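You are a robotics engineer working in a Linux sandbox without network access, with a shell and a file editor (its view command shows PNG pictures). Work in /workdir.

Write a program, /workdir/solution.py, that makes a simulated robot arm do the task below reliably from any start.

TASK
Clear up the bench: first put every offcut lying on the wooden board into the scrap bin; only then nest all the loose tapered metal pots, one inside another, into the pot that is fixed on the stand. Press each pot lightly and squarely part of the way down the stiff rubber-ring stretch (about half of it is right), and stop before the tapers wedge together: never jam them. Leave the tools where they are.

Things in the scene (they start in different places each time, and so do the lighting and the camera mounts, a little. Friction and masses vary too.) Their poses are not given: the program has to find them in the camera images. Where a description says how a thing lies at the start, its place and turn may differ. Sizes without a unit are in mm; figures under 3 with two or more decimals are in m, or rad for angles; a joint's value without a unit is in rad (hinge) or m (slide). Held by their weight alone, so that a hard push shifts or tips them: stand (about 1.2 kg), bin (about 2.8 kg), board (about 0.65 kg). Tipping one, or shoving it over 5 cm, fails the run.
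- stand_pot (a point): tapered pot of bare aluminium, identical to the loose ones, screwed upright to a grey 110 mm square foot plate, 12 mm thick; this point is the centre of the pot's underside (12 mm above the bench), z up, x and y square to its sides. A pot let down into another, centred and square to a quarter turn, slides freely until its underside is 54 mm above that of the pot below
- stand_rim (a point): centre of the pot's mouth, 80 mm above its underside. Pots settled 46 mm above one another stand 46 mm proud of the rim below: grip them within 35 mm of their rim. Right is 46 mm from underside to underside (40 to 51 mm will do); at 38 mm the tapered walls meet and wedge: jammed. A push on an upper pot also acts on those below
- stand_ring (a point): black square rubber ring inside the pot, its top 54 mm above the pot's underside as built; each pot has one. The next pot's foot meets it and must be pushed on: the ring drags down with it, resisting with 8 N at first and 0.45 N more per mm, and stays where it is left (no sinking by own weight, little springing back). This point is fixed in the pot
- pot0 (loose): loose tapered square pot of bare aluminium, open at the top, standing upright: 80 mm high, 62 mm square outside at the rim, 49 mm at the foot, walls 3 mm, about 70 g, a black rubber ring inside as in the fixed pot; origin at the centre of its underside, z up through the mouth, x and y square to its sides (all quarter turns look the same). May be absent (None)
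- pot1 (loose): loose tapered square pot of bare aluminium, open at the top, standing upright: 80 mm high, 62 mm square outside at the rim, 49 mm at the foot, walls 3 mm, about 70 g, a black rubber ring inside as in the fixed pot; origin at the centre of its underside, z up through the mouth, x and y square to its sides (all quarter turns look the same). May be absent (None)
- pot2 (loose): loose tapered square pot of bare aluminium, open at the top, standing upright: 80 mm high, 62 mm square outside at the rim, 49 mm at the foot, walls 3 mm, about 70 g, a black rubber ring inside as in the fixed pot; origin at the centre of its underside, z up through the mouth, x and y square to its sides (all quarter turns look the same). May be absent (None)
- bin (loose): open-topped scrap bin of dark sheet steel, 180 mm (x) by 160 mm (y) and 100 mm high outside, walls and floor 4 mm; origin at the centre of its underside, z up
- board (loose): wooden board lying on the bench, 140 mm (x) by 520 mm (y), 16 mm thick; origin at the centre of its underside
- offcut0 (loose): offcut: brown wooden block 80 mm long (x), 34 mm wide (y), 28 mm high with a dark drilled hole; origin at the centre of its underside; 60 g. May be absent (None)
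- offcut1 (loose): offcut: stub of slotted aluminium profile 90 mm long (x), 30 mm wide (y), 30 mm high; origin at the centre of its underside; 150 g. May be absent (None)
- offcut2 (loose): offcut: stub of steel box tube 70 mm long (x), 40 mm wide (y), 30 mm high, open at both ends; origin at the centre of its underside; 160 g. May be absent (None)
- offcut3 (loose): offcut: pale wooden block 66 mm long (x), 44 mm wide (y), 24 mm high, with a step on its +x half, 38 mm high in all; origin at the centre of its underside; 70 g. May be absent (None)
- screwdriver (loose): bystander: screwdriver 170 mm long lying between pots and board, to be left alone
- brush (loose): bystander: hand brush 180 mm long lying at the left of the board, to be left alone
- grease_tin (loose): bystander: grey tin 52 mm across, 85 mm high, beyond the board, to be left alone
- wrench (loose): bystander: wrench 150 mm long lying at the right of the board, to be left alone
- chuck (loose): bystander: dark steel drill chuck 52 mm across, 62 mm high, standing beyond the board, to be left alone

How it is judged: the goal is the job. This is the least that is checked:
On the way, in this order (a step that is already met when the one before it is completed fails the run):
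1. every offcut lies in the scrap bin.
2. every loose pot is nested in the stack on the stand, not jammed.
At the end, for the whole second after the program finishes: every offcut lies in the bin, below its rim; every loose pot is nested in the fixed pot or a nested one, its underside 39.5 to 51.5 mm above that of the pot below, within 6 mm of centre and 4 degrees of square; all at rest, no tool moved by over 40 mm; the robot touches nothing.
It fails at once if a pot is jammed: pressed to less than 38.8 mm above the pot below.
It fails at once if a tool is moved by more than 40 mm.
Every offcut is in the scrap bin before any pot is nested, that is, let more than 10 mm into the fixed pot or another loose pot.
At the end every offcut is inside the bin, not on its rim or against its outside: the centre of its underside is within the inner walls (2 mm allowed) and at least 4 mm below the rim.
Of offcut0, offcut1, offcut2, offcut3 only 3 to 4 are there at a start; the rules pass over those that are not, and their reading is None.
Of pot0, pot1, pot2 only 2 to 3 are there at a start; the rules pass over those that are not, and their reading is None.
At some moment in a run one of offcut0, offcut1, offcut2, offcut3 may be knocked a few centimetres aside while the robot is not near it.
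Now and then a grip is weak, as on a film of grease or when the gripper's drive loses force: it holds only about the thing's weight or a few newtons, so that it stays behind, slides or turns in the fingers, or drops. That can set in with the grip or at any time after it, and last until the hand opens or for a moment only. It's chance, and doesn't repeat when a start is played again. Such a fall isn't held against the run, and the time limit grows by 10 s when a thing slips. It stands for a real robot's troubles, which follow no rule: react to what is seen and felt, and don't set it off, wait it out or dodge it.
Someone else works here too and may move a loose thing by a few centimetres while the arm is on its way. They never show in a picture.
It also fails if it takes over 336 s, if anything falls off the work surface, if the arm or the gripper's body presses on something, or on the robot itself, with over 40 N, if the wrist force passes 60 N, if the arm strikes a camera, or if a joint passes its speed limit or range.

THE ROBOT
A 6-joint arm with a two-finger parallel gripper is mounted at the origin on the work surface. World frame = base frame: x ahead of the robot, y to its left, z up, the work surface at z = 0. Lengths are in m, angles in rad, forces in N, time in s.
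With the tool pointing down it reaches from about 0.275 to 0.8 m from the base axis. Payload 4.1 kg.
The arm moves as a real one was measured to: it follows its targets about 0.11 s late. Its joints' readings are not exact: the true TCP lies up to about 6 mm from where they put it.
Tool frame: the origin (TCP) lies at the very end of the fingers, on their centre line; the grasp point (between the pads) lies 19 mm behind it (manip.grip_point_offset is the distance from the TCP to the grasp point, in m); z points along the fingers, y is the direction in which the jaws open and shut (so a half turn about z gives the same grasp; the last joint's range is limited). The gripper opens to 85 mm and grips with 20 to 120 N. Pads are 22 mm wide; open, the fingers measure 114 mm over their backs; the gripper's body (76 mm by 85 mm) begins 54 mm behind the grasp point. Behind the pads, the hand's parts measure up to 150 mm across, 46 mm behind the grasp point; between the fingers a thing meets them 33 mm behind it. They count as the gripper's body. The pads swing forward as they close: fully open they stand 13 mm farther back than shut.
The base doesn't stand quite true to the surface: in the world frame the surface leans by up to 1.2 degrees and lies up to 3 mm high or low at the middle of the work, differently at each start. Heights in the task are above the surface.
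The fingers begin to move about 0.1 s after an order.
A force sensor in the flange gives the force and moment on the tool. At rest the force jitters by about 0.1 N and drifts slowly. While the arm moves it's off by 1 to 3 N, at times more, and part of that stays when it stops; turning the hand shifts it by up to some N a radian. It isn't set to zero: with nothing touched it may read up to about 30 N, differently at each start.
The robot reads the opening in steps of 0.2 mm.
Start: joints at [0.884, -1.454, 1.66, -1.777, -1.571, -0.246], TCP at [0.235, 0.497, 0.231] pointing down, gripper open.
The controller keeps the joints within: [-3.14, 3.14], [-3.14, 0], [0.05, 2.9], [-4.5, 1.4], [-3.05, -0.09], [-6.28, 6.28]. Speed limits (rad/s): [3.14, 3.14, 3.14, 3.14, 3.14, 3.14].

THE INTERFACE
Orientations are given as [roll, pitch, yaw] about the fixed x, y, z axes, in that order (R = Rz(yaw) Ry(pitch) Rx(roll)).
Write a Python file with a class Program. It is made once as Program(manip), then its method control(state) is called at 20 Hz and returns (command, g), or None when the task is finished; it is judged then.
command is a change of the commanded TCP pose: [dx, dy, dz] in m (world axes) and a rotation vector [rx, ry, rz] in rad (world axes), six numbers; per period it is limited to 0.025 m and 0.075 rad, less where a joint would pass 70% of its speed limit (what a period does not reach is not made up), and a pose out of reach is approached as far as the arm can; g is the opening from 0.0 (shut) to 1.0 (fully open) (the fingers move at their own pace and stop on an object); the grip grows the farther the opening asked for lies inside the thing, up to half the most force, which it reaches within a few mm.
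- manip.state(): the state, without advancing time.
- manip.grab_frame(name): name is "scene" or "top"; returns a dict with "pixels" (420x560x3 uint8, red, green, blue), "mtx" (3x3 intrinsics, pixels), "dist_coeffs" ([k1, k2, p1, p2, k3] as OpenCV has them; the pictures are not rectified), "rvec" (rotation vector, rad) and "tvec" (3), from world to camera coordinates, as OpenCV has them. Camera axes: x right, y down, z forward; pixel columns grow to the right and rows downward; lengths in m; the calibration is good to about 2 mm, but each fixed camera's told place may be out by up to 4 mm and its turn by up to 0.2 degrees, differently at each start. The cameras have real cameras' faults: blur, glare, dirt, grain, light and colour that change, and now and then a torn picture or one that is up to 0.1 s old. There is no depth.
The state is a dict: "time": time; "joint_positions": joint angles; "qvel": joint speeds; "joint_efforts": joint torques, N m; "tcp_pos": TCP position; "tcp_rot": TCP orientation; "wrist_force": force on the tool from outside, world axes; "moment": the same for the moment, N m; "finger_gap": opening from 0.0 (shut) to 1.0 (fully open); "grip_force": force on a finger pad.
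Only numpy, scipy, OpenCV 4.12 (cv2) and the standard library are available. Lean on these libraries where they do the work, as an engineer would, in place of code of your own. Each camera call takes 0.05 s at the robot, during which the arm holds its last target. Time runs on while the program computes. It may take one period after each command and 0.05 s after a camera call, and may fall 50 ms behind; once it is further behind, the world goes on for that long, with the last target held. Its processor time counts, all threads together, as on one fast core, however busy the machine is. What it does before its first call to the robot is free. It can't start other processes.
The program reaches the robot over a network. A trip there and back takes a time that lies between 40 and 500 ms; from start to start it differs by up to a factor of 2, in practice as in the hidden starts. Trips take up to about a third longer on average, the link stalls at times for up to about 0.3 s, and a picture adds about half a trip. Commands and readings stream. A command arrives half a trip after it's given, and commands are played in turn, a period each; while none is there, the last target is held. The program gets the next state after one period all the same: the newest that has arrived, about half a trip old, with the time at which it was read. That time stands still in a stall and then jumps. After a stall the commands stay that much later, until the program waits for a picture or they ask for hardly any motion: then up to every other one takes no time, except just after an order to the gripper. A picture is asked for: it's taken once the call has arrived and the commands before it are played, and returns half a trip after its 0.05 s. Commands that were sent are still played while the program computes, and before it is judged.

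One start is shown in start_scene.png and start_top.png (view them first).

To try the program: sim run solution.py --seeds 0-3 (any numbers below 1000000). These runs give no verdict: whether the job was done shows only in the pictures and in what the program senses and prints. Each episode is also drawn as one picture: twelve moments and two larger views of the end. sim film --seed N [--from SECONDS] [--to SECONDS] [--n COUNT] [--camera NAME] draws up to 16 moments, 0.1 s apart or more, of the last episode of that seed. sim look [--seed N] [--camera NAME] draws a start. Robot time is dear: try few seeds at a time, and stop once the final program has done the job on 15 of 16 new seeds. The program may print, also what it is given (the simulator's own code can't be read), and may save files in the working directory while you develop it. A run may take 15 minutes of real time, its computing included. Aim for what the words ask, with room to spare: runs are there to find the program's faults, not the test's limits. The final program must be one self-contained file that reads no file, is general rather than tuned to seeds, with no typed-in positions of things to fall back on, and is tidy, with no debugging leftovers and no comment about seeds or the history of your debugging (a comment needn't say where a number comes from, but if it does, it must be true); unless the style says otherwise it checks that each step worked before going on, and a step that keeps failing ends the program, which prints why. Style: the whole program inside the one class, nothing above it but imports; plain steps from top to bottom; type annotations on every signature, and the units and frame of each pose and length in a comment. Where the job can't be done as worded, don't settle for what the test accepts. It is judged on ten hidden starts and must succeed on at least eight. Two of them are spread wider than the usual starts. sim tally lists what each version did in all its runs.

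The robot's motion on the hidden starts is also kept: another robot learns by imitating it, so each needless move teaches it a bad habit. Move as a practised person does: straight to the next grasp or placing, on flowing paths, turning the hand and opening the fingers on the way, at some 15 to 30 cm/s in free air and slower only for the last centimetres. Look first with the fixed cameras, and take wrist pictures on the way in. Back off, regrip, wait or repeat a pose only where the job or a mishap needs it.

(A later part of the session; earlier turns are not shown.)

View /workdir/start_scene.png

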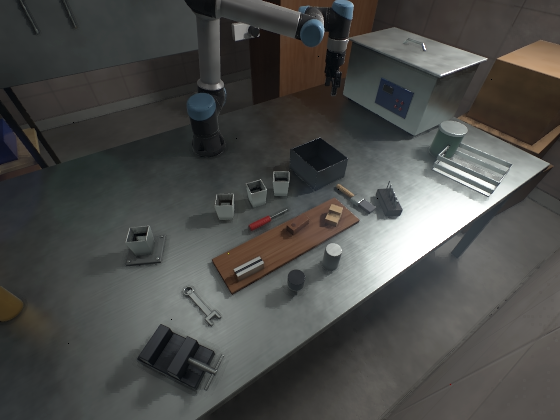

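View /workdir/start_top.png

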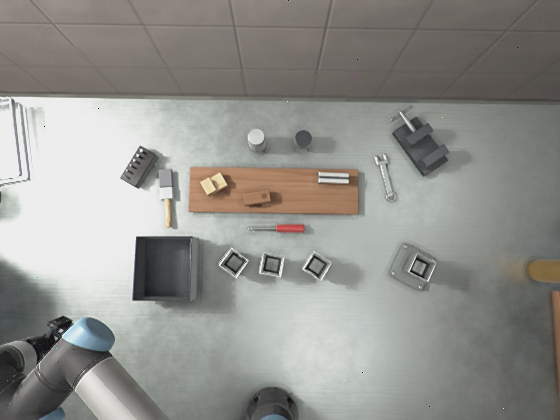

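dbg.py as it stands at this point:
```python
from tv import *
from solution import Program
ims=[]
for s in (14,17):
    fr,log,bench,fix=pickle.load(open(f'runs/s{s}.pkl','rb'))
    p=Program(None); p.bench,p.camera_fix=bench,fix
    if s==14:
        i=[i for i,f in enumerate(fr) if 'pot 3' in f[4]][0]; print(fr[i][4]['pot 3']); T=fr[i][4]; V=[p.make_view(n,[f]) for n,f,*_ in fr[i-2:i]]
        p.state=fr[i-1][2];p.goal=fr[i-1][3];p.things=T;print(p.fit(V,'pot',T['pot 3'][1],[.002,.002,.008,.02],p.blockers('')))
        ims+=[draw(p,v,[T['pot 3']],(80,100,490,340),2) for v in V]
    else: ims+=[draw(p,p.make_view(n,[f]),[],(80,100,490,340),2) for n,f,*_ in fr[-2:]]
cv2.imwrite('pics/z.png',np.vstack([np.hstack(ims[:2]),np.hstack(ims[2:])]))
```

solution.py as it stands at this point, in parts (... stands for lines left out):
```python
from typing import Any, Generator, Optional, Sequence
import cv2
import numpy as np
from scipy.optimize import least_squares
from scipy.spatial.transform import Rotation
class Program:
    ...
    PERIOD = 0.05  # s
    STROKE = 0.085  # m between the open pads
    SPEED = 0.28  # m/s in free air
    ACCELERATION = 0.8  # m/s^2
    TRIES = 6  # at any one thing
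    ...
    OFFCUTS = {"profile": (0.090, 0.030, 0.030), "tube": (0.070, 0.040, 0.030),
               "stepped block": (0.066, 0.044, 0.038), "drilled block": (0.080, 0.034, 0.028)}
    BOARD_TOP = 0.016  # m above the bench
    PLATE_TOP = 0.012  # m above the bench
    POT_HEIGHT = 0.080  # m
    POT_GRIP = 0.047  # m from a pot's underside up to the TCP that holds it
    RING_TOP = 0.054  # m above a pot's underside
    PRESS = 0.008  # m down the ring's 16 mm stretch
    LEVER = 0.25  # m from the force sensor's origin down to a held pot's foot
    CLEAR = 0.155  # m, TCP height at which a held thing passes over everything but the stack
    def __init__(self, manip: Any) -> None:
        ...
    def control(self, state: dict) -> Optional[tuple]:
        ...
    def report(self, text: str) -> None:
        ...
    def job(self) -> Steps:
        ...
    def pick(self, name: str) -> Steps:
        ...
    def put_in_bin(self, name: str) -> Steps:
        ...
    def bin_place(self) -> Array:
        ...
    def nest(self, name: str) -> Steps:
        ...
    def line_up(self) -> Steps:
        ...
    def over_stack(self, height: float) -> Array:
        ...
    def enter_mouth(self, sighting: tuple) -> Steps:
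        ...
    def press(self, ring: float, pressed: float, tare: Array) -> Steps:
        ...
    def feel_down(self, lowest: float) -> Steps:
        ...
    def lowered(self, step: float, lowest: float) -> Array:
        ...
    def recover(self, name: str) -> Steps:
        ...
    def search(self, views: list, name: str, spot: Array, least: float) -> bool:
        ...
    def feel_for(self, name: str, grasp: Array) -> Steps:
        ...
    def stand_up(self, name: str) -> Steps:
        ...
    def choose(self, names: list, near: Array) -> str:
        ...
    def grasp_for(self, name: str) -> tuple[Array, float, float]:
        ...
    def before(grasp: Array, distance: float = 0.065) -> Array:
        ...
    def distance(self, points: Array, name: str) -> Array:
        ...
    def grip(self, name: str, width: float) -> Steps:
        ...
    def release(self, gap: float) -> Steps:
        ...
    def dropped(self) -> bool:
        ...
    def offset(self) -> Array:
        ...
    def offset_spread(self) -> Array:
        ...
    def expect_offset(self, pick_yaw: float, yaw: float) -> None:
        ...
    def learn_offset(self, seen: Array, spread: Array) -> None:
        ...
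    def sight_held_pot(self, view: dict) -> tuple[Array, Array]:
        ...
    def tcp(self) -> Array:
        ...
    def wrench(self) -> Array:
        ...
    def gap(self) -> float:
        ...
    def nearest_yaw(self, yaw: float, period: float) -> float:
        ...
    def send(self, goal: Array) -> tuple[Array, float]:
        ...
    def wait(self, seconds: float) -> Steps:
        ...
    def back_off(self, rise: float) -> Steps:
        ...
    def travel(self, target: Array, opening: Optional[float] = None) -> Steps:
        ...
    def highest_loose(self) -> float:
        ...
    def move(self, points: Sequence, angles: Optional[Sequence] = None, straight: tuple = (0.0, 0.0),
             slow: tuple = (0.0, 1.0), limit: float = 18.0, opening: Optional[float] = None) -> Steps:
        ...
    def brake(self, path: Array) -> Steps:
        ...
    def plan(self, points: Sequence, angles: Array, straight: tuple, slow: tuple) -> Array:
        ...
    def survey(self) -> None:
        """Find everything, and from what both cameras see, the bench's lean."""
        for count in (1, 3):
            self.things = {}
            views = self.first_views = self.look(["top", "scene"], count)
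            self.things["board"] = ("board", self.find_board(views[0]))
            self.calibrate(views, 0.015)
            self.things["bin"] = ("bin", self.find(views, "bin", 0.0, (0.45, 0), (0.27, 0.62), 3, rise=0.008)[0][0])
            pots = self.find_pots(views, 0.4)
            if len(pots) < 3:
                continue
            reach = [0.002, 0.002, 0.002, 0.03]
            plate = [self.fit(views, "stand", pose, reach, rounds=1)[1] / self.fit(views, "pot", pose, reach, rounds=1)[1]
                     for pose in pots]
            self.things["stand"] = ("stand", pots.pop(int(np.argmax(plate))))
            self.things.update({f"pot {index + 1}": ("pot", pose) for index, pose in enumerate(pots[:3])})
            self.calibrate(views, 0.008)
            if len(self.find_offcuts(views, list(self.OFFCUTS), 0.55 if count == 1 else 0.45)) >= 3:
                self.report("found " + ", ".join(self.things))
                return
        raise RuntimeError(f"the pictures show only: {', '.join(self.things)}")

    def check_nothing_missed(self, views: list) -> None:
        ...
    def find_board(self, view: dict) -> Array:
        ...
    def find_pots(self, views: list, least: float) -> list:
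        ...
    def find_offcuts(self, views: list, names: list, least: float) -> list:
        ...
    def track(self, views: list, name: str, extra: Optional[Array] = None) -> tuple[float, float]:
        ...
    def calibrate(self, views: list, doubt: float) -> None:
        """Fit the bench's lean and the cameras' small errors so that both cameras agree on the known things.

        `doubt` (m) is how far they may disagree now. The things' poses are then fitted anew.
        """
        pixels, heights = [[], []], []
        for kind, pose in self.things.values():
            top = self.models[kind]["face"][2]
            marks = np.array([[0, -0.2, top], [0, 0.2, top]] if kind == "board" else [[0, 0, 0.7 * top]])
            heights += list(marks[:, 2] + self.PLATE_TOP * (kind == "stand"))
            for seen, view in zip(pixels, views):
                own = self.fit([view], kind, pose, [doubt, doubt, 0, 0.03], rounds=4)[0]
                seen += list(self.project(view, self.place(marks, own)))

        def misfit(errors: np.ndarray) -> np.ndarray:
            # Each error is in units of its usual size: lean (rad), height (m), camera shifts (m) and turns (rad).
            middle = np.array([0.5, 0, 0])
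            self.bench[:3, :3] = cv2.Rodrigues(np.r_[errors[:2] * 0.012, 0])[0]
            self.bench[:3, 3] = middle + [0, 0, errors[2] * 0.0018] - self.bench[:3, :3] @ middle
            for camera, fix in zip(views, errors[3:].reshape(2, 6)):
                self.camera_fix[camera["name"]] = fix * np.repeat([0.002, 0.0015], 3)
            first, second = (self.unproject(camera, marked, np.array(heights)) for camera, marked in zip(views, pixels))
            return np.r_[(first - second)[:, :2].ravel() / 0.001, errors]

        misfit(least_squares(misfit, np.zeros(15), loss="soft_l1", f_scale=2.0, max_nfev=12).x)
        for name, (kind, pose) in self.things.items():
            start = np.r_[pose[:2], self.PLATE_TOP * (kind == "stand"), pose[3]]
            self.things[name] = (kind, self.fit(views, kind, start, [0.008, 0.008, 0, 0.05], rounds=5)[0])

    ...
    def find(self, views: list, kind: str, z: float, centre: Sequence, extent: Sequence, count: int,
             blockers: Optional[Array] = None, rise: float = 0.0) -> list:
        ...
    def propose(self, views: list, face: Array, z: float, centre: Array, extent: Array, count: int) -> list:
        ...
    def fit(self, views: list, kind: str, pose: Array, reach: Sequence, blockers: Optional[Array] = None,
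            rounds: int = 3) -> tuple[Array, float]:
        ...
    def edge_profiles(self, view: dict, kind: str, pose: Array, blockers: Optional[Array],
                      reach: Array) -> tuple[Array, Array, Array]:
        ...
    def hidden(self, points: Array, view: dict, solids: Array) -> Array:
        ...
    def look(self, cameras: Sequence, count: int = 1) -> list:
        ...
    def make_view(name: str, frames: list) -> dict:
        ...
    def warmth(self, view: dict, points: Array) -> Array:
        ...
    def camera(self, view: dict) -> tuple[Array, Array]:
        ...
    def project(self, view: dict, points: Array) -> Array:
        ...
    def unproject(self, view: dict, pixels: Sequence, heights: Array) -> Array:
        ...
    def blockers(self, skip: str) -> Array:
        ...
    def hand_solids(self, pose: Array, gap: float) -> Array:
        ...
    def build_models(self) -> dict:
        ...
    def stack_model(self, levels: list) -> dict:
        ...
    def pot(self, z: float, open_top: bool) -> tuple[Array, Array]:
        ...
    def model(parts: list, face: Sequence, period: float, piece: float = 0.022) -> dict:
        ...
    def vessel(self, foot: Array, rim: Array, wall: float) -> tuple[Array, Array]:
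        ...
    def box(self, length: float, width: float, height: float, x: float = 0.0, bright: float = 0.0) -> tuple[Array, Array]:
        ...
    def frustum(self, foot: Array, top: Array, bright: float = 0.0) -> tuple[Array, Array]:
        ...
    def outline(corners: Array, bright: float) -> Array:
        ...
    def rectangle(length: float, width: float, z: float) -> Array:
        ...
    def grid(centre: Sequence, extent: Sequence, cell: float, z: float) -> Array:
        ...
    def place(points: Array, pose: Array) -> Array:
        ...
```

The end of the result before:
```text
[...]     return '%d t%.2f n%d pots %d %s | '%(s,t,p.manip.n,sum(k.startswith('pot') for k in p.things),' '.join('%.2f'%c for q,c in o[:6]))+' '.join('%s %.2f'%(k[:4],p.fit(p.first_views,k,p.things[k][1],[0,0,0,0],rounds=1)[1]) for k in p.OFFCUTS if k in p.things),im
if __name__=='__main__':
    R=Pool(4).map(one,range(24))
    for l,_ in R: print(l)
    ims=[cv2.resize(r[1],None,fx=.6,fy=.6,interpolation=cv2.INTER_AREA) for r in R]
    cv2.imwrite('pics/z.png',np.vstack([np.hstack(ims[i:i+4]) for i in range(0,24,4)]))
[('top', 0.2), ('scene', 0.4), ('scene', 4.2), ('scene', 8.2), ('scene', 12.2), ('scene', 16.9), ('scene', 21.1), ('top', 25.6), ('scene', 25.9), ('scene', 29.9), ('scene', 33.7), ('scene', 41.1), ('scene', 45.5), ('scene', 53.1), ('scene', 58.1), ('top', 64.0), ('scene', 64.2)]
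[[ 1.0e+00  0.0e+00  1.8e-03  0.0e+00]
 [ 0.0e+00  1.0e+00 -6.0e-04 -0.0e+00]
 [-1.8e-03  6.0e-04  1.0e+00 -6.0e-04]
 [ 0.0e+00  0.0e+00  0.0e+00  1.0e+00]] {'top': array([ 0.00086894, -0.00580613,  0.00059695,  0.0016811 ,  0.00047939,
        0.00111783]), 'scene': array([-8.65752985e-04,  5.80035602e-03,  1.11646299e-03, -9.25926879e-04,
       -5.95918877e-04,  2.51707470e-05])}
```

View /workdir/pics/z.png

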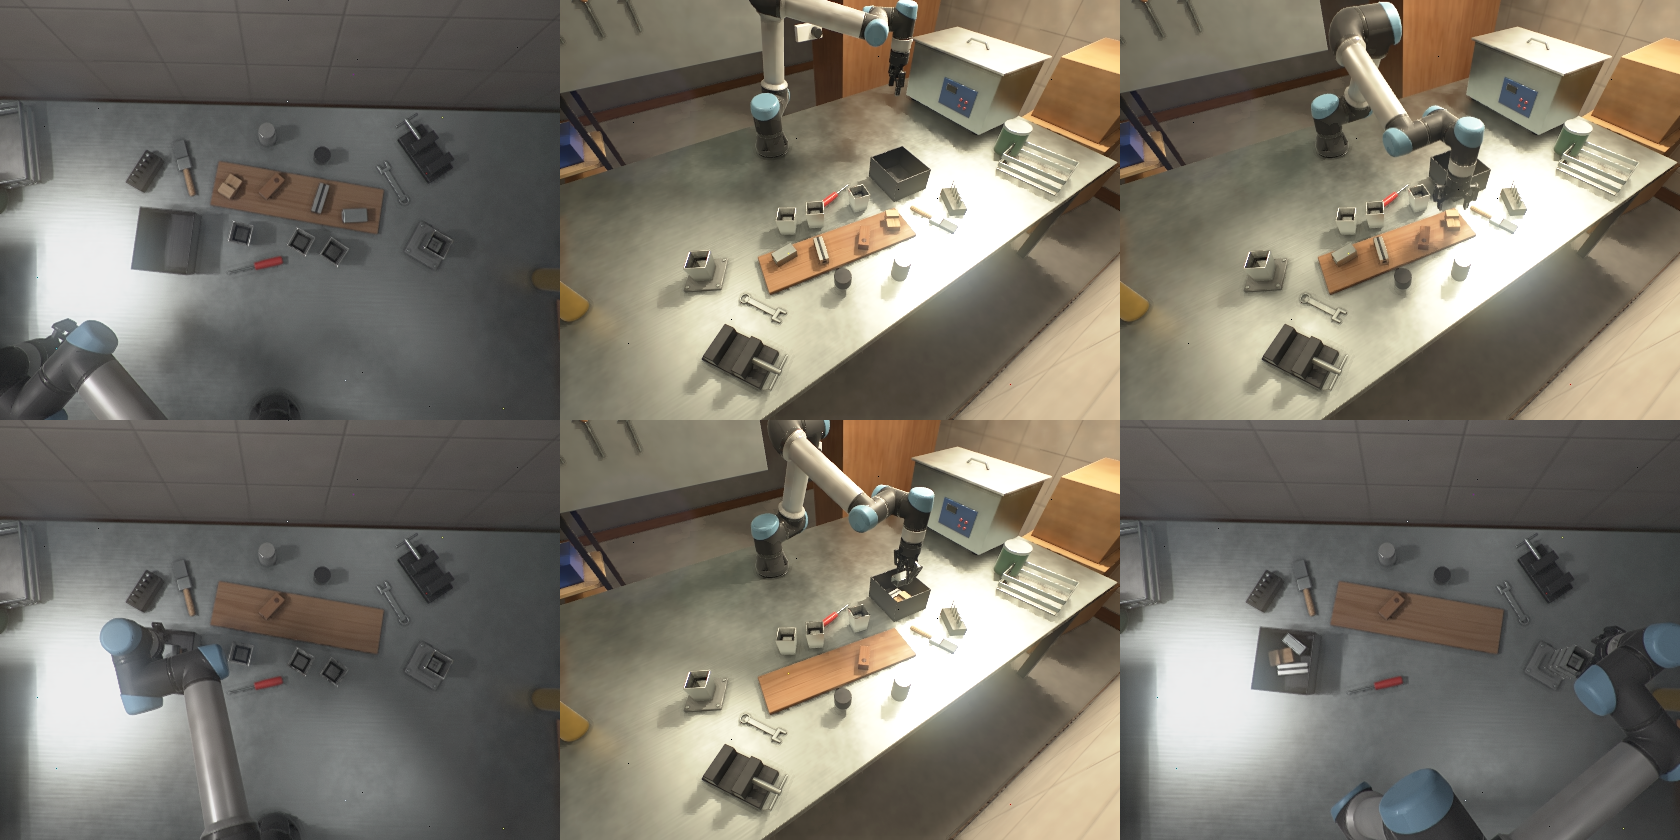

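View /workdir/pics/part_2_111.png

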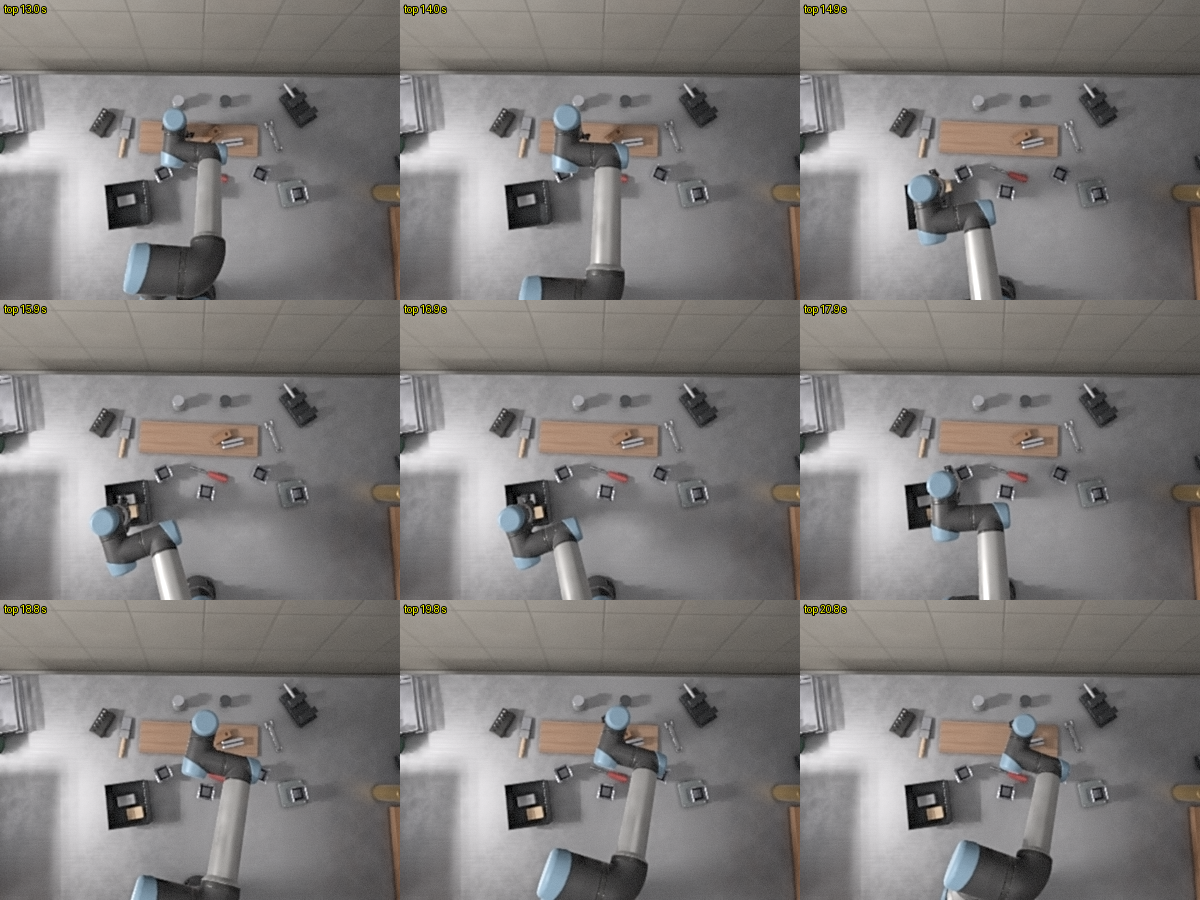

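```bash
cd /workdir && export OMP_NUM_THREADS=1 OPENBLAS_NUM_THREADS=1; cat util.py | head -20; cat > tear.py <<'P'
import pickle,cv2,numpy as np,glob
def prep(p):
    g=cv2.GaussianBlur(np.float32(p).mean(2),(0,0),1.); d=cv2.Sobel(g,-1,1,0)
    return d/(np.sqrt(cv2.GaussianBlur(d*d,(0,0),5))+4)
def shifts(a,b,B=12):
    S=range(-20,21); c=np.array([(a*np.roll(b,s,1)).reshape(420//B,-1).sum(1) for s in S]); return c.argmax(0)-20
n=0;t=0
for f in sorted(glob.glob('runs/s*.pkl')):
    fr=pickle.load(open(f,'rb'))[0]
    for cam in('top','scene'):
        F=[prep(x[1]['pixels']) for x in fr if x[0]==cam]
        if len(F)<3: continue
        ref=np.median(F,axis=0)
        for i,x in enumerate(F):
            s=shifts(x,ref); n+=1
            if (s!=0).sum()>0: t+=1; print(f,cam,i,' '.join(map(str,s)))
print(n,t)
P
python3 tear.py
```

```text
import pickle,cv2,numpy as np
def load(s): return pickle.load(open(f'/workdir/data/s{s:03d}.pkl','rb'))
def proj(f,P): return cv2.projectPoints(np.asarray(P,float).reshape(-1,3),f['rvec'],f['tvec'],f['mtx'],f['dist_coeffs'])[0].reshape(-1,2)
runs/s10.pkl top 5 0 0 0 0 0 0 0 0 0 0 0 0 0 0 0 0 0 0 0 0 0 0 0 0 1 0 0 0 0 0 0 0 0 0 0
runs/s102.pkl top 0 0 0 0 0 0 0 0 0 0 0 0 0 0 0 0 0 0 0 0 0 0 0 1 0 0 0 0 0 0 0 0 0 0 0 0
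runs/s17.pkl scene 5 0 0 0 1 0 0 0 0 0 0 0 0 0 0 0 0 0 0 0 0 0 0 0 0 0 0 0 0 0 0 0 0 0 0 0
runs/s23.pkl top 3 0 0 0 0 0 0 0 0 0 0 0 0 0 0 0 0 0 0 0 0 0 0 0 0 0 1 0 0 0 0 0 0 0 0 0
817 4
```

```bash
cd /workdir && export OMP_NUM_THREADS=1 OPENBLAS_NUM_THREADS=1; cat tv.py | head -30; cat > rs.py <<'P'
import pickle,cv2,numpy as np,sys
from solution import Program
from tv import draw
fr,log,bench,fix=pickle.load(open(f'runs/s{sys.argv[1]}.pkl','rb'))
class M:
    def state(s): return fr[0][2]
    def grab_frame(s,c): return [f for f in fr if f[0]==c][0][1]
class P(Program):
    def calibrate(s,views,doubt):
        for n,(k,p) in s.things.items():
            r=[s.fit([v],k,p,[doubt,doubt,0,.03],rounds=4) for v in views]
            print('  ',n,p.round(3),[(((q-p)*1e3)[:2].round(1),round(c,2)) for q,c in r])
        Program.calibrate(s,views,doubt); print({k:(v*1e3).round(1) for k,v in s.camera_fix.items()},s.bench[2].round(4))
p=P(M()); p.state=fr[0][2]; p.survey()
cv2.imwrite('pics/z.png',np.hstack([draw(p,p.first_views[0],list(p.things.values()),(110,110,470,310),2),draw(p,p.first_views[1],list(p.things.values()),(90,120,450,320),2)]))
P
python3 rs.py 110
```

View /workdir/pics/z.png

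```text
from util import *
import sys,time
from vis import Program
np.set_printoptions(precision=3,suppress=True,linewidth=200)
def draw(p,view,items,box,k=3):
    im=cv2.resize(view['image'].astype(np.uint8)[...,::-1].copy(),None,fx=k,fy=k,interpolation=cv2.INTER_CUBIC)
    for kind,pose in items:
        m=p.models[kind]; e=p.place(m['ends'],pose)
        v=~p.hidden(e.mean(1),view,p.place(m['solids'],pose))
        for a,b in (p.project(view,e[v])+.5)*k-.5:
            cv2.line(im,tuple(np.round(a*16).astype(int)),tuple(np.round(b*16).astype(int)),(0,255,0),1,cv2.LINE_AA,4)
    return im[box[1]*k:box[3]*k,box[0]*k:box[2]*k]
if __name__=='__main__':
  for s in range(24):
    fr,_=load(s); p=Program(None); t=time.process_time()
    V=[p.make_view(c,fr[c][:1]) for c in ('top','scene')]
    b,sc=p.find_board(V[0])
    p.calibrate(V,[('board',b,[.015,.015,0,.02])])
    b,sc=p.fit(V,'board',b,[.006,.006,.002,.01]); t1=time.process_time()
    print(s,'board',b,round(sc,2),'t %.2f'%(t1-t))
    for kind,z,n in (('bin',0,4),('pot',0.003,14)):
        r=p.find(V,kind,z,(.45,0),(.3,.6),n,rise=.008)
        print('  ',kind,' '.join('(%.2f %.2f %.3f|%.2f %.2f)'%(*q[:3],c,p.fit(V,'stand',q,[.002,.002,.002,.03],rounds=1)[1]) for q,c in r[:7 if kind=='pot' else 2]),'t %.2f'%(time.process_time()-t1)); t1=time.process_time()
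    for kind in ('drilled block','profile','tube','stepped block'):
        r=p.find(V,kind,.016,b[:2],(.15,.26),8)
        print('  ',kind,' '.join('(%.2f %.2f %.3f|%.2f)'%(*q[:3],c) for q,c in r[:4]),'t %.2f'%(time.process_time()-t1)); t1=time.process_time()
   board [ 0.646 -0.052  0.    -0.148] [(array([0.6, 0.3]), 1.07), (array([  5.3, -16. ]), 1.11)]
{'top': array([ 0.5, -4.4,  0.6,  2.9,  0.4,  0.4]), 'scene': array([-0.4,  4.4,  0.9, -1.7, -0.4,  0.7])} [-0.007  0.006  1.     0.003]
   board [ 0.648 -0.061  0.    -0.147] [(array([-0.3,  0.2]), 1.08), (array([ 0.3, -0.3]), 1.11)]
   bin [ 0.501  0.333 -0.003 -0.055] [(array([ -3.2, -12.2]), 1.05), (array([1.5, 1.1]), 1.23)]
   stand [ 0.514 -0.448  0.014  1.071] [(array([-1.4, -3.6]), 0.37), (array([0.1, 0.6]), 0.84)]
   pot 1 [ 0.506 -0.071  0.     1.086] [(array([-0.2,  0. ]), 0.92), (array([-1. , -3.7]), 0.25)]
   pot 2 [ 0.525  0.103 -0.004  1.387] [(array([0. , 0.2]), 0.9), (array([-0.3,  0.3]), 0.17)]
   pot 3 [ 0.487 -0.153 -0.001  1.008] [(array([1.3, 1.7]), 0.29), (array([-0.8, -0.1]), 0.93)]
{'top': array([ 0.9, -5.8,  0.6,  1.7,  0.5,  1.1]), 'scene': array([-0.9,  5.8,  1.1, -0.9, -0.6,  0. ])} [-0.002  0.001  1.    -0.001]
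  0.2 s  found board, bin, stand, pot 1, pot 2, pot 3, tube, profile, stepped block
```

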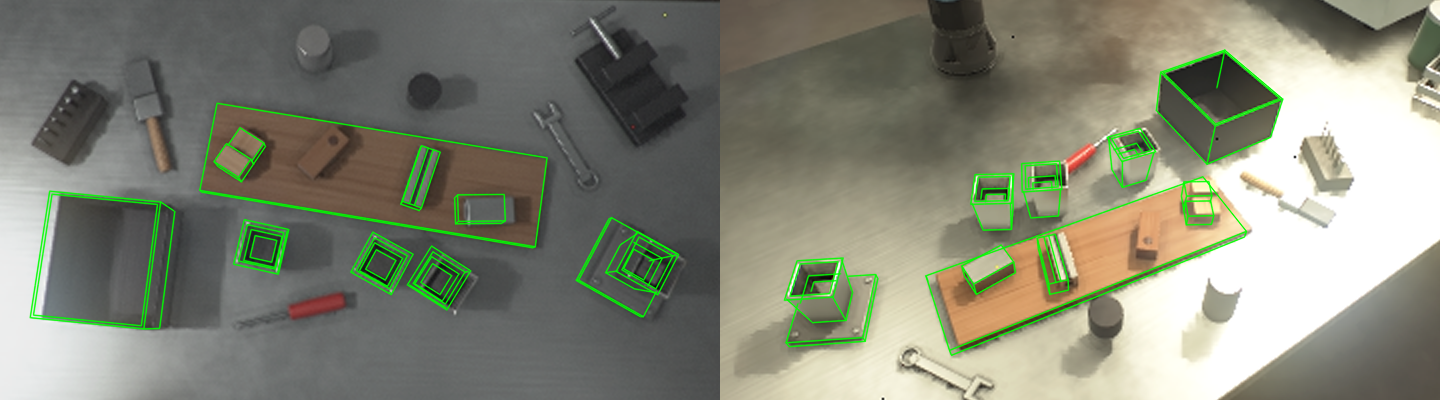

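```bash
cd /workdir && export OMP_NUM_THREADS=1 OPENBLAS_NUM_THREADS=1; cp solution.py v11.py; python3 - <<'P'
s=open('solution.py').read()
def rep(a,b):
    global s
    assert s.count(a)==1,a
    s=s.replace(a,b)
rep('''            self.calibrate(views, 0.015)
            self.things["bin"] = ("bin", self.find(views, "bin", 0.0, (0.45, 0), (0.27, 0.62), 3, rise=0.008)[0][0])
''','''            self.calibrate(views, 0.015)
            self.things["bin"] = ("bin", self.find(views, "bin", 0.0, (0.45, 0), (0.27, 0.62), 3, rise=0.008)[0][0])
            self.calibrate(views, 0.015)
''')
rep('''            self.calibrate(views, 0.008)
''','''            self.calibrate(views, 0.012)
            self.calibrate(views, 0.005)
''')
rep('''        pixels, heights = [[], []], []
''','''        pixels, heights, axes = [[], []], [], []
''')
rep('''            for seen, view in zip(pixels, views):
''','''            trusted = [[1, 0, 0], [0, kind != "board", 0]]  # the board's short ends fix its place along its length poorly
            axes += [self.place(np.array(trusted), pose * [0, 0, 0, 1])] * len(marks)
            for seen, view in zip(pixels, views):
''')
rep('''np.r_[(first - second)[:, :2].ravel() / 0.001, errors]''','''np.r_[(axes @ (first - second)[..., None]).ravel() / 0.001, errors]''')
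open('solution.py','w').write(s)
P
cat > st.py <<'P'
import pickle,cv2,numpy as np,sys,io,contextlib,time,importlib
from util import load
from multiprocessing import Pool
Program=importlib.import_module(sys.argv[1]).Program
def frames(s):
    if s<100: fr,st=load(s); return {c:fr[c][0] for c in('top','scene')},st
    fr=pickle.load(open(f'runs/s{s}.pkl','rb'))[0]; return {c:[f for f in fr if f[0]==c][0][1] for c in('top','scene')},fr[0][2]
class M:
    def __init__(s,f,st): s.f,s.st,s.n=f,st,0
    def state(s): return s.st
    def grab_frame(s,c): s.n+=1; return s.f[c]
def one(s):
    F,st=frames(s); out=[]
    for k in range(int(sys.argv[2])):
        r=np.random.default_rng(s*100+k); G={}
        for c,f in F.items():
            f=dict(f)
            if k:
                R=cv2.Rodrigues(np.array(f['rvec'],float))[0]; e=-R.T@np.ravel(f['tvec'])+r.normal(0,.002,3); R=R@cv2.Rodrigues(r.normal(0,.0015,3))[0]
                f['rvec']=cv2.Rodrigues(R)[0].ravel(); f['tvec']=-R@e
            G[c]=f
        p=Program(M(G,st)); p.state=st; t=time.process_time()
        try:
            with contextlib.redirect_stdout(io.StringIO()): p.survey()
        except RuntimeError: out.append('FAIL'); continue
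        t=time.process_time()-t
        m=min(p.fit([v],kd,q,[0,0,0,0],rounds=1)[1] for n,(kd,q) in p.things.items() if n!='board' for v in p.first_views)
        o=min(p.fit(p.first_views,n,p.things[n][1],[0,0,0,0],rounds=1)[1] for n in p.OFFCUTS if n in p.things)
        if k==0: room=min(p.grasp_for(n)[2] for n in p.OFFCUTS if n in p.things)
        out.append('%d/%d%s %.2f %.2f'%(sum(n.startswith('pot') for n in p.things),sum(n in p.OFFCUTS for n in p.things),'*' if p.manip.n>2 else '',m,o))
    return '%3d t%.2f room %4.1f | '%(s,t,room*1e3)+' | '.join(out)
if __name__=='__main__':
    for l in Pool(4).map(one,list(range(24))+[s for s in range(100,114) if s!=111]): print(l)
P
python3 st.py v11 6; echo; python3 st.py solution 6
```

```text
  0 t0.84 room 17.1 | 2/3 0.61 0.89 | 2/3 0.61 0.89 | 2/3 0.62 0.89 | 2/3 0.65 0.89 | 2/3 0.65 0.89 | 2/3 0.61 0.90
  1 t0.84 room 18.0 | 3/4 0.70 0.91 | 3/4 0.70 0.99 | 3/4 0.70 0.91 | 3/4 0.70 0.97 | 3/4 0.70 0.92 | 3/4 0.69 0.94
  2 t0.89 room 22.4 | 3/3 0.74 0.91 | 3/3 0.75 0.94 | 3/3 0.73 0.92 | 3/3 0.73 0.90 | 3/3 0.72 0.87 | 3/3 0.74 0.92
  3 t0.78 room 18.0 | 2/4 0.59 0.87 | 2/4 0.62 0.88 | 2/4 0.61 0.87 | 2/4 0.62 0.84 | 2/4 0.61 0.88 | 2/4 0.61 0.88
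  4 t0.84 room 18.3 | 2/3 0.79 1.10 | 2/3 0.78 1.08 | 2/3 0.76 1.04 | 2/3 0.80 1.07 | 2/3 0.79 1.09 | 2/3 0.27 1.12
  5 t0.92 room 14.4 | 3/3 0.64 0.77 | 3/3 0.65 0.77 | 3/3 0.65 0.77 | 3/3 0.64 0.76 | 3/3 0.64 0.77 | 3/3 0.64 0.77
  6 t0.82 room 17.6 | 3/4 0.47 0.72 | 3/4 0.46 0.72 | 3/4 0.23 0.71 | 3/4 0.47 0.72 | 3/4* 0.46 0.71 | 3/4 0.47 0.72
  7 t0.85 room 10.0 | 2/4 0.68 0.94 | 2/4 0.73 0.88 | 2/4 0.72 0.94 | 2/4 0.72 0.94 | 2/4 0.62 0.87 | 2/4 0.71 0.94
  8 t0.92 room 37.8 | 3/3 0.67 0.96 | 3/3 0.66 0.97 | 3/3 0.66 0.92 | 3/3 0.67 0.93 | 3/3 0.66 0.91 | 3/3 0.66 0.94
  9 t0.83 room 16.8 | 3/3 0.63 0.77 | 3/3* 0.63 0.78 | 3/3 0.63 0.76 | 3/3 0.62 0.77 | 3/3 0.63 0.78 | 3/3 0.63 0.78
 10 t0.83 room 18.9 | 2/3 0.74 0.99 | 2/3 0.74 0.98 | 2/3 0.74 0.98 | 2/3 0.74 0.97 | 2/3 0.74 0.99 | 2/3 0.71 0.97
 11 t0.90 room 31.8 | 3/3 0.58 0.96 | 3/3 0.57 0.96 | 3/3 0.58 0.94 | 3/3 0.56 0.96 | 3/3 0.57 0.96 | 3/3 0.57 0.95
 12 t0.86 room 32.3 | 2/3 0.65 0.75 | 2/3 0.65 0.74 | 2/3 0.65 0.73 | 2/3 0.65 0.75 | 2/3 0.65 0.75 | 2/3 0.65 0.74
 13 t0.85 room 42.6 | 3/3 0.56 0.75 | 3/3 0.56 0.74 | 3/3 0.56 0.74 | 3/3 0.57 0.75 | 3/3 0.56 0.75 | 3/3 0.56 0.77
 14 t0.88 room 25.3 | 2/4 0.49 0.66 | 2/4 0.49 0.63 | 2/4 0.50 0.68 | 2/4 0.49 0.69 | 2/4 0.50 0.63 | 2/4 0.50 0.67
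 15 t0.82 room 14.0 | 2/4 0.63 0.71 | 2/4 0.63 0.73 | 2/4 0.63 0.72 | 2/4* 0.61 0.71 | 2/4 0.58 0.68 | 2/3 0.14 0.67
 16 t0.82 room 32.1 | 3/3 0.61 0.73 | 3/3 0.23 0.60 | 3/3 0.63 0.72 | 3/3 0.61 0.73 | 3/3* 0.60 0.72 | 3/3 0.61 0.73
 17 t0.81 room 18.0 | 3/4 0.68 0.83 | 3/4 0.68 0.83 | 3/4 0.67 0.81 | 3/4 0.67 0.83 | 3/4 0.68 0.82 | 3/4 0.67 0.83
 18 t0.82 room 45.0 | 2/3 0.66 1.13 | 2/3 0.66 1.13 | 2/3 -0.07 0.72 | 2/3 0.65 1.10 | 2/3 0.65 1.11 | 2/3 0.66 1.10
 19 t0.85 room 16.8 | 3/4 0.67 0.85 | 3/4 0.68 0.85 | 3/4 0.66 0.84 | 3/3 0.04 0.69 | 3/4 0.66 0.84 | 3/4 0.37 0.79
 20 t0.83 room 55.0 | 2/3 0.65 0.85 | 2/3 0.64 0.86 | 2/3 0.65 0.86 | 2/3 0.65 0.86 | 2/3 0.65 0.86 | 2/3 0.64 0.86
 21 t1.63 room 33.9 | 2/3 0.54 1.01 | 2/3 0.53 1.02 | 2/3 0.54 1.01 | 2/3 0.54 1.01 | 2/3 0.54 1.02 | 2/3* 0.12 1.01
 22 t0.80 room 22.5 | 3/3 0.48 0.81 | 3/3 0.48 0.81 | 3/3 0.48 0.81 | 3/3 0.48 0.81 | 3/3 0.49 0.81 | 3/3 0.48 0.81
 23 t0.85 room 16.2 | 3/3 0.54 1.01 | 3/3 0.54 0.99 | 3/3 0.54 1.00 | 3/3 0.55 0.99 | 3/3 0.54 1.01 | 3/3 0.55 0.95
100 t0.91 room 32.1 | 2/3 0.49 0.87 | 2/3 0.51 0.87 | 2/3 0.29 0.82 | 2/3 0.49 0.88 | 2/3 0.50 0.87 | 2/3 0.49 0.87
101 t0.73 room 18.0 | 2/3 0.63 1.11 | 2/3 0.63 1.11 | 2/3 0.63 0.87 | 2/3 0.63 1.10 | 2/3 0.63 1.10 | 2/3 0.62 1.11
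102 t0.91 room 20.3 | 3/3 0.72 0.78 | 3/3 0.71 0.78 | 3/3 0.70 0.79 | 3/3 0.71 0.78 | 3/3 0.72 0.78 | 3/3 0.71 0.78
103 t0.92 room 36.2 | 3/3 0.65 0.95 | 3/3 0.71 0.94 | 3/3 0.70 0.96 | 3/3 0.47 0.88 | 3/3 0.52 0.89 | 3/3 0.73 0.95
104 t0.72 room 20.1 | 3/4 0.71 0.99 | 3/4 0.72 0.99 | 3/4 0.71 0.98 | 3/4 0.70 0.98 | 3/4 0.71 0.97 | 3/4 0.72 0.98
105 t0.90 room 20.0 | 3/4 0.74 1.04 | 3/4 0.38 1.04 | 3/4 0.74 1.03 | 3/4 0.66 0.99 | 3/4 0.73 1.03 | 3/4 0.75 1.05
106 t0.80 room 14.3 | 3/4 0.58 0.82 | 3/4 0.57 0.82 | 3/4 0.58 0.81 | 3/4 0.58 0.83 | 3/4 0.58 0.82 | 3/4 0.58 0.82
107 t0.79 room 18.3 | 2/3 0.31 1.03 | 2/3 0.31 1.02 | 2/3 0.29 1.03 | 2/3 0.33 1.03 | 2/3 0.29 1.00 | 2/3 0.35 1.04
108 t0.88 room 32.4 | 2/3 0.74 0.98 | 2/3 0.73 1.00 | 2/3 0.73 0.99 | 2/3 0.73 0.99 | 2/3 0.73 0.98 | 2/3 0.74 0.99
109 t39.19 room 17.5 | 2/3* 0.67 0.98 | 2/3 0.69 1.02 | 2/3 0.67 0.99 | 2/3* 0.05 0.44 | FAIL | FAIL
110 t0.88 room 15.2 | 3/3 0.16 0.62 | 3/4 0.71 0.83 | 3/4 0.70 0.84 | 3/4 0.71 0.83 | 3/4 0.72 0.86 | 3/4 0.72 0.85
112 t0.85 room 15.4 | 2/4 0.54 0.90 | 2/4 0.54 0.89 | 2/4 0.54 0.91 | 2/4 0.54 0.92 | 2/4 0.54 0.91 | 2/4 0.52 0.86
113 t0.91 room 16.4 | 2/3 0.77 1.12 | 2/3 0.78 1.11 | 2/3 0.78 1.11 | 2/3 0.77 1.10 | 2/3 0.77 1.10 | 2/3 0.77 1.09

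  0 t0.98 room 16.2 | 2/3 0.65 0.89 | 2/3 0.63 0.89 | 2/3 0.62 0.90 | 2/3 0.65 0.89 | 2/3 0.66 0.88 | 2/3 0.63 0.89
  1 t1.11 room 18.0 | 3/4 0.69 0.94 | 3/4 0.69 1.00 | 3/4 0.08 0.88 | 3/4 0.71 0.99 | 3/4 0.70 1.01 | 3/4 0.69 0.94
  2 t1.09 room 22.8 | 3/3 0.74 0.91 | 3/3 0.73 0.92 | 3/3 0.74 0.91 | 3/3 0.73 0.92 | 3/3 0.73 0.91 | 3/3 0.73 0.90
  3 t0.96 room 14.8 | 2/4 0.61 0.86 | 2/4 0.62 0.87 | 2/4 0.61 0.82 | 2/4 0.62 0.84 | 2/4 0.60 0.86 | 2/4 0.61 0.87
  4 t1.07 room 18.5 | 2/3 0.78 1.10 | 2/3 0.78 1.12 | 2/3 0.78 1.06 | 2/3 0.79 1.06 | 2/3 0.80 1.09 | 2/3 0.76 1.11
  5 t1.13 room 14.4 | 3/3 0.63 0.77 | 3/3 0.62 0.77 | 3/3 0.63 0.77 | 3/3 0.63 0.76 | 3/3 0.64 0.78 | 3/3 0.63 0.76
  6 t1.07 room 17.0 | 3/4 0.47 0.72 | 3/4 0.46 0.72 | 3/4 0.47 0.72 | 3/4 0.46 0.72 | 3/4 0.46 0.72 | 3/4 0.47 0.72
  7 t1.05 room 10.0 | 2/4 0.73 0.89 | 2/4 0.73 0.90 | 2/4 0.73 0.90 | 2/4 0.73 0.88 | 2/4 0.73 0.89 | 2/4 0.72 0.89
  8 t1.13 room 38.8 | 3/3 0.65 0.96 | 3/3 0.66 0.97 | 3/3 0.67 0.97 | 3/3 0.67 0.97 | 3/3 0.66 0.95 | 3/3 0.66 0.97
  9 t1.05 room 17.7 | 3/3 0.63 0.79 | 3/3 0.63 0.79 | 3/3 0.63 0.77 | 3/3 0.63 0.78 | 3/3 0.63 0.79 | 3/3 0.63 0.79
 10 t1.09 room 18.9 | 2/3 0.74 0.97 | 2/3 0.73 0.97 | 2/3 0.74 0.98 | 2/3 0.74 0.97 | 2/3 0.73 0.99 | 2/3 0.70 0.96
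 11 t1.11 room 31.6 | 3/3 0.59 0.93 | 3/3 0.58 0.93 | 3/3 0.58 0.93 | 3/3 0.57 0.96 | 3/3 0.58 0.93 | 3/3 0.58 0.95
 12 t1.08 room 32.3 | 2/3 0.65 0.77 | 2/3 0.65 0.76 | 2/3 0.65 0.74 | 2/3 0.65 0.76 | 2/3 0.64 0.75 | 2/3 0.65 0.76
 13 t1.12 room 42.7 | 3/3 0.56 0.75 | 3/3 0.56 0.74 | 3/3 0.56 0.77 | 3/3 0.57 0.76 | 3/3 0.56 0.74 | 3/3 0.56 0.74
 14 t1.00 room 24.3 | 2/4 0.51 0.72 | 2/4 0.50 0.68 | 2/4 0.46 0.70 | 2/4 0.50 0.73 | 2/4 0.50 0.71 | 2/4 0.46 0.71
 15 t1.08 room 14.5 | 2/4 0.62 0.70 | 2/4 0.62 0.71 | 2/4 0.62 0.72 | 2/4 0.60 0.68 | 2/4 0.61 0.68 | 2/4 0.62 0.71
 16 t1.09 room 31.7 | 3/3 0.61 0.72 | 3/3 0.60 0.72 | 3/3 0.60 0.72 | 3/3 0.61 0.72 | 3/3 0.60 0.73 | 3/3 0.61 0.72
 17 t1.02 room 18.0 | 3/4 0.68 0.83 | 3/4 0.67 0.82 | 3/4 0.67 0.83 | 3/4 0.66 0.83 | 3/4 0.67 0.82 | 3/4 0.68 0.83
 18 t1.04 room 45.0 | 2/3 0.66 1.12 | 2/3 0.66 1.13 | 2/3 0.66 1.12 | 2/3 0.65 1.09 | 2/3 0.66 1.11 | 2/3 0.66 1.09
 19 t1.09 room 17.0 | 3/4 0.68 0.85 | 3/4 0.68 0.85 | 3/4 0.67 0.85 | 3/4 0.68 0.85 | 3/4 0.67 0.85 | 3/4 0.34 0.83
 20 t0.96 room 55.0 | 2/3 0.66 0.85 | 2/3 0.66 0.86 | 2/3 0.65 0.86 | 2/3 0.64 0.86 | 2/3 0.66 0.86 | 2/3 0.63 0.85
 21 t1.12 room 34.9 | 2/3 0.54 1.01 | 2/3 0.54 1.01 | 2/3 0.54 1.01 | 2/3 0.54 1.01 | 2/3 0.54 1.02 | 2/3 0.52 1.02
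 22 t1.09 room 23.6 | 3/3 0.49 0.81 | 3/3 0.48 0.81 | 3/3 0.49 0.81 | 3/3 0.50 0.81 | 3/3 0.49 0.80 | 3/3 0.49 0.81
 23 t1.01 room 16.2 | 3/3 0.55 0.99 | 3/3 0.55 0.99 | 3/3 0.56 0.96 | 3/3 0.55 1.00 | 3/3 0.55 0.99 | 3/3 0.55 1.01
100 t1.06 room 32.2 | 2/3 0.51 0.87 | 2/3 0.50 0.87 | 2/3 0.51 0.87 | 2/3 0.51 0.87 | 2/3 0.50 0.87 | 2/3 0.50 0.87
101 t1.10 room 18.0 | 2/3 0.63 1.11 | 2/3 0.63 1.06 | 2/3 0.63 1.05 | 2/3 0.63 1.07 | 2/3 0.62 1.10 | 2/3 0.63 1.11
102 t1.05 room 19.9 | 3/3 0.72 0.79 | 3/3 0.73 0.79 | 3/3 0.71 0.79 | 3/3 0.72 0.79 | 3/3 0.72 0.78 | 3/3 0.72 0.79
103 t1.03 room 36.8 | 3/3 0.63 0.94 | 3/3 0.68 0.95 | 3/3 0.74 0.96 | 3/3 0.67 0.93 | 3/3 0.64 0.94 | 3/3 0.78 0.96
104 t1.11 room 20.1 | 3/4 0.72 0.99 | 3/4 0.72 0.99 | 3/4 0.71 0.99 | 3/4 0.71 0.98 | 3/4 0.72 0.99 | 3/4 0.72 0.98
105 t1.07 room 20.0 | 3/4 0.73 1.04 | 3/4 0.69 1.03 | 3/4 0.73 1.03 | 3/4 0.71 1.03 | 3/4 0.74 1.05 | 3/4 0.74 1.04
106 t1.09 room 13.6 | 3/4 0.57 0.81 | 3/4 0.56 0.83 | 3/4 0.58 0.80 | 3/3 0.56 0.81 | 3/4 0.58 0.82 | 3/4 0.58 0.82
107 t1.10 room 18.8 | 2/3 0.34 1.04 | 2/3 0.36 1.04 | 2/3 0.35 1.03 | 2/3 0.35 1.03 | 2/3 0.35 1.03 | 2/3 0.35 1.03
108 t1.03 room 32.4 | 2/3 0.74 0.97 | 2/3 0.74 0.98 | 2/3 0.73 0.98 | 2/3 0.73 0.98 | 2/3 0.74 0.99 | 2/3 0.73 0.99
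109 t1.04 room 18.0 | 2/3 0.68 1.05 | 2/3 0.69 1.03 | 2/3 0.68 1.05 | 2/3 0.69 1.05 | 2/3 0.67 1.05 | 2/3 0.68 1.05
110 t1.14 room 19.1 | 3/4 0.71 0.86 | 3/4 0.71 0.83 | 3/4 0.70 0.83 | 3/4 0.71 0.85 | 3/4 0.72 0.85 | 3/4 0.73 0.85
112 t1.06 room 15.4 | 2/4 0.56 0.92 | FAIL | 2/4 0.55 0.91 | FAIL | 2/4 0.55 0.92 | 2/4 0.28 0.88
113 t1.10 room 17.7 | 2/3 0.77 1.10 | 2/3 0.77 1.10 | 2/3 0.76 1.07 | 2/3 0.77 1.11 | 2/3 0.77 1.10 | 2/3 0.78 1.09
```

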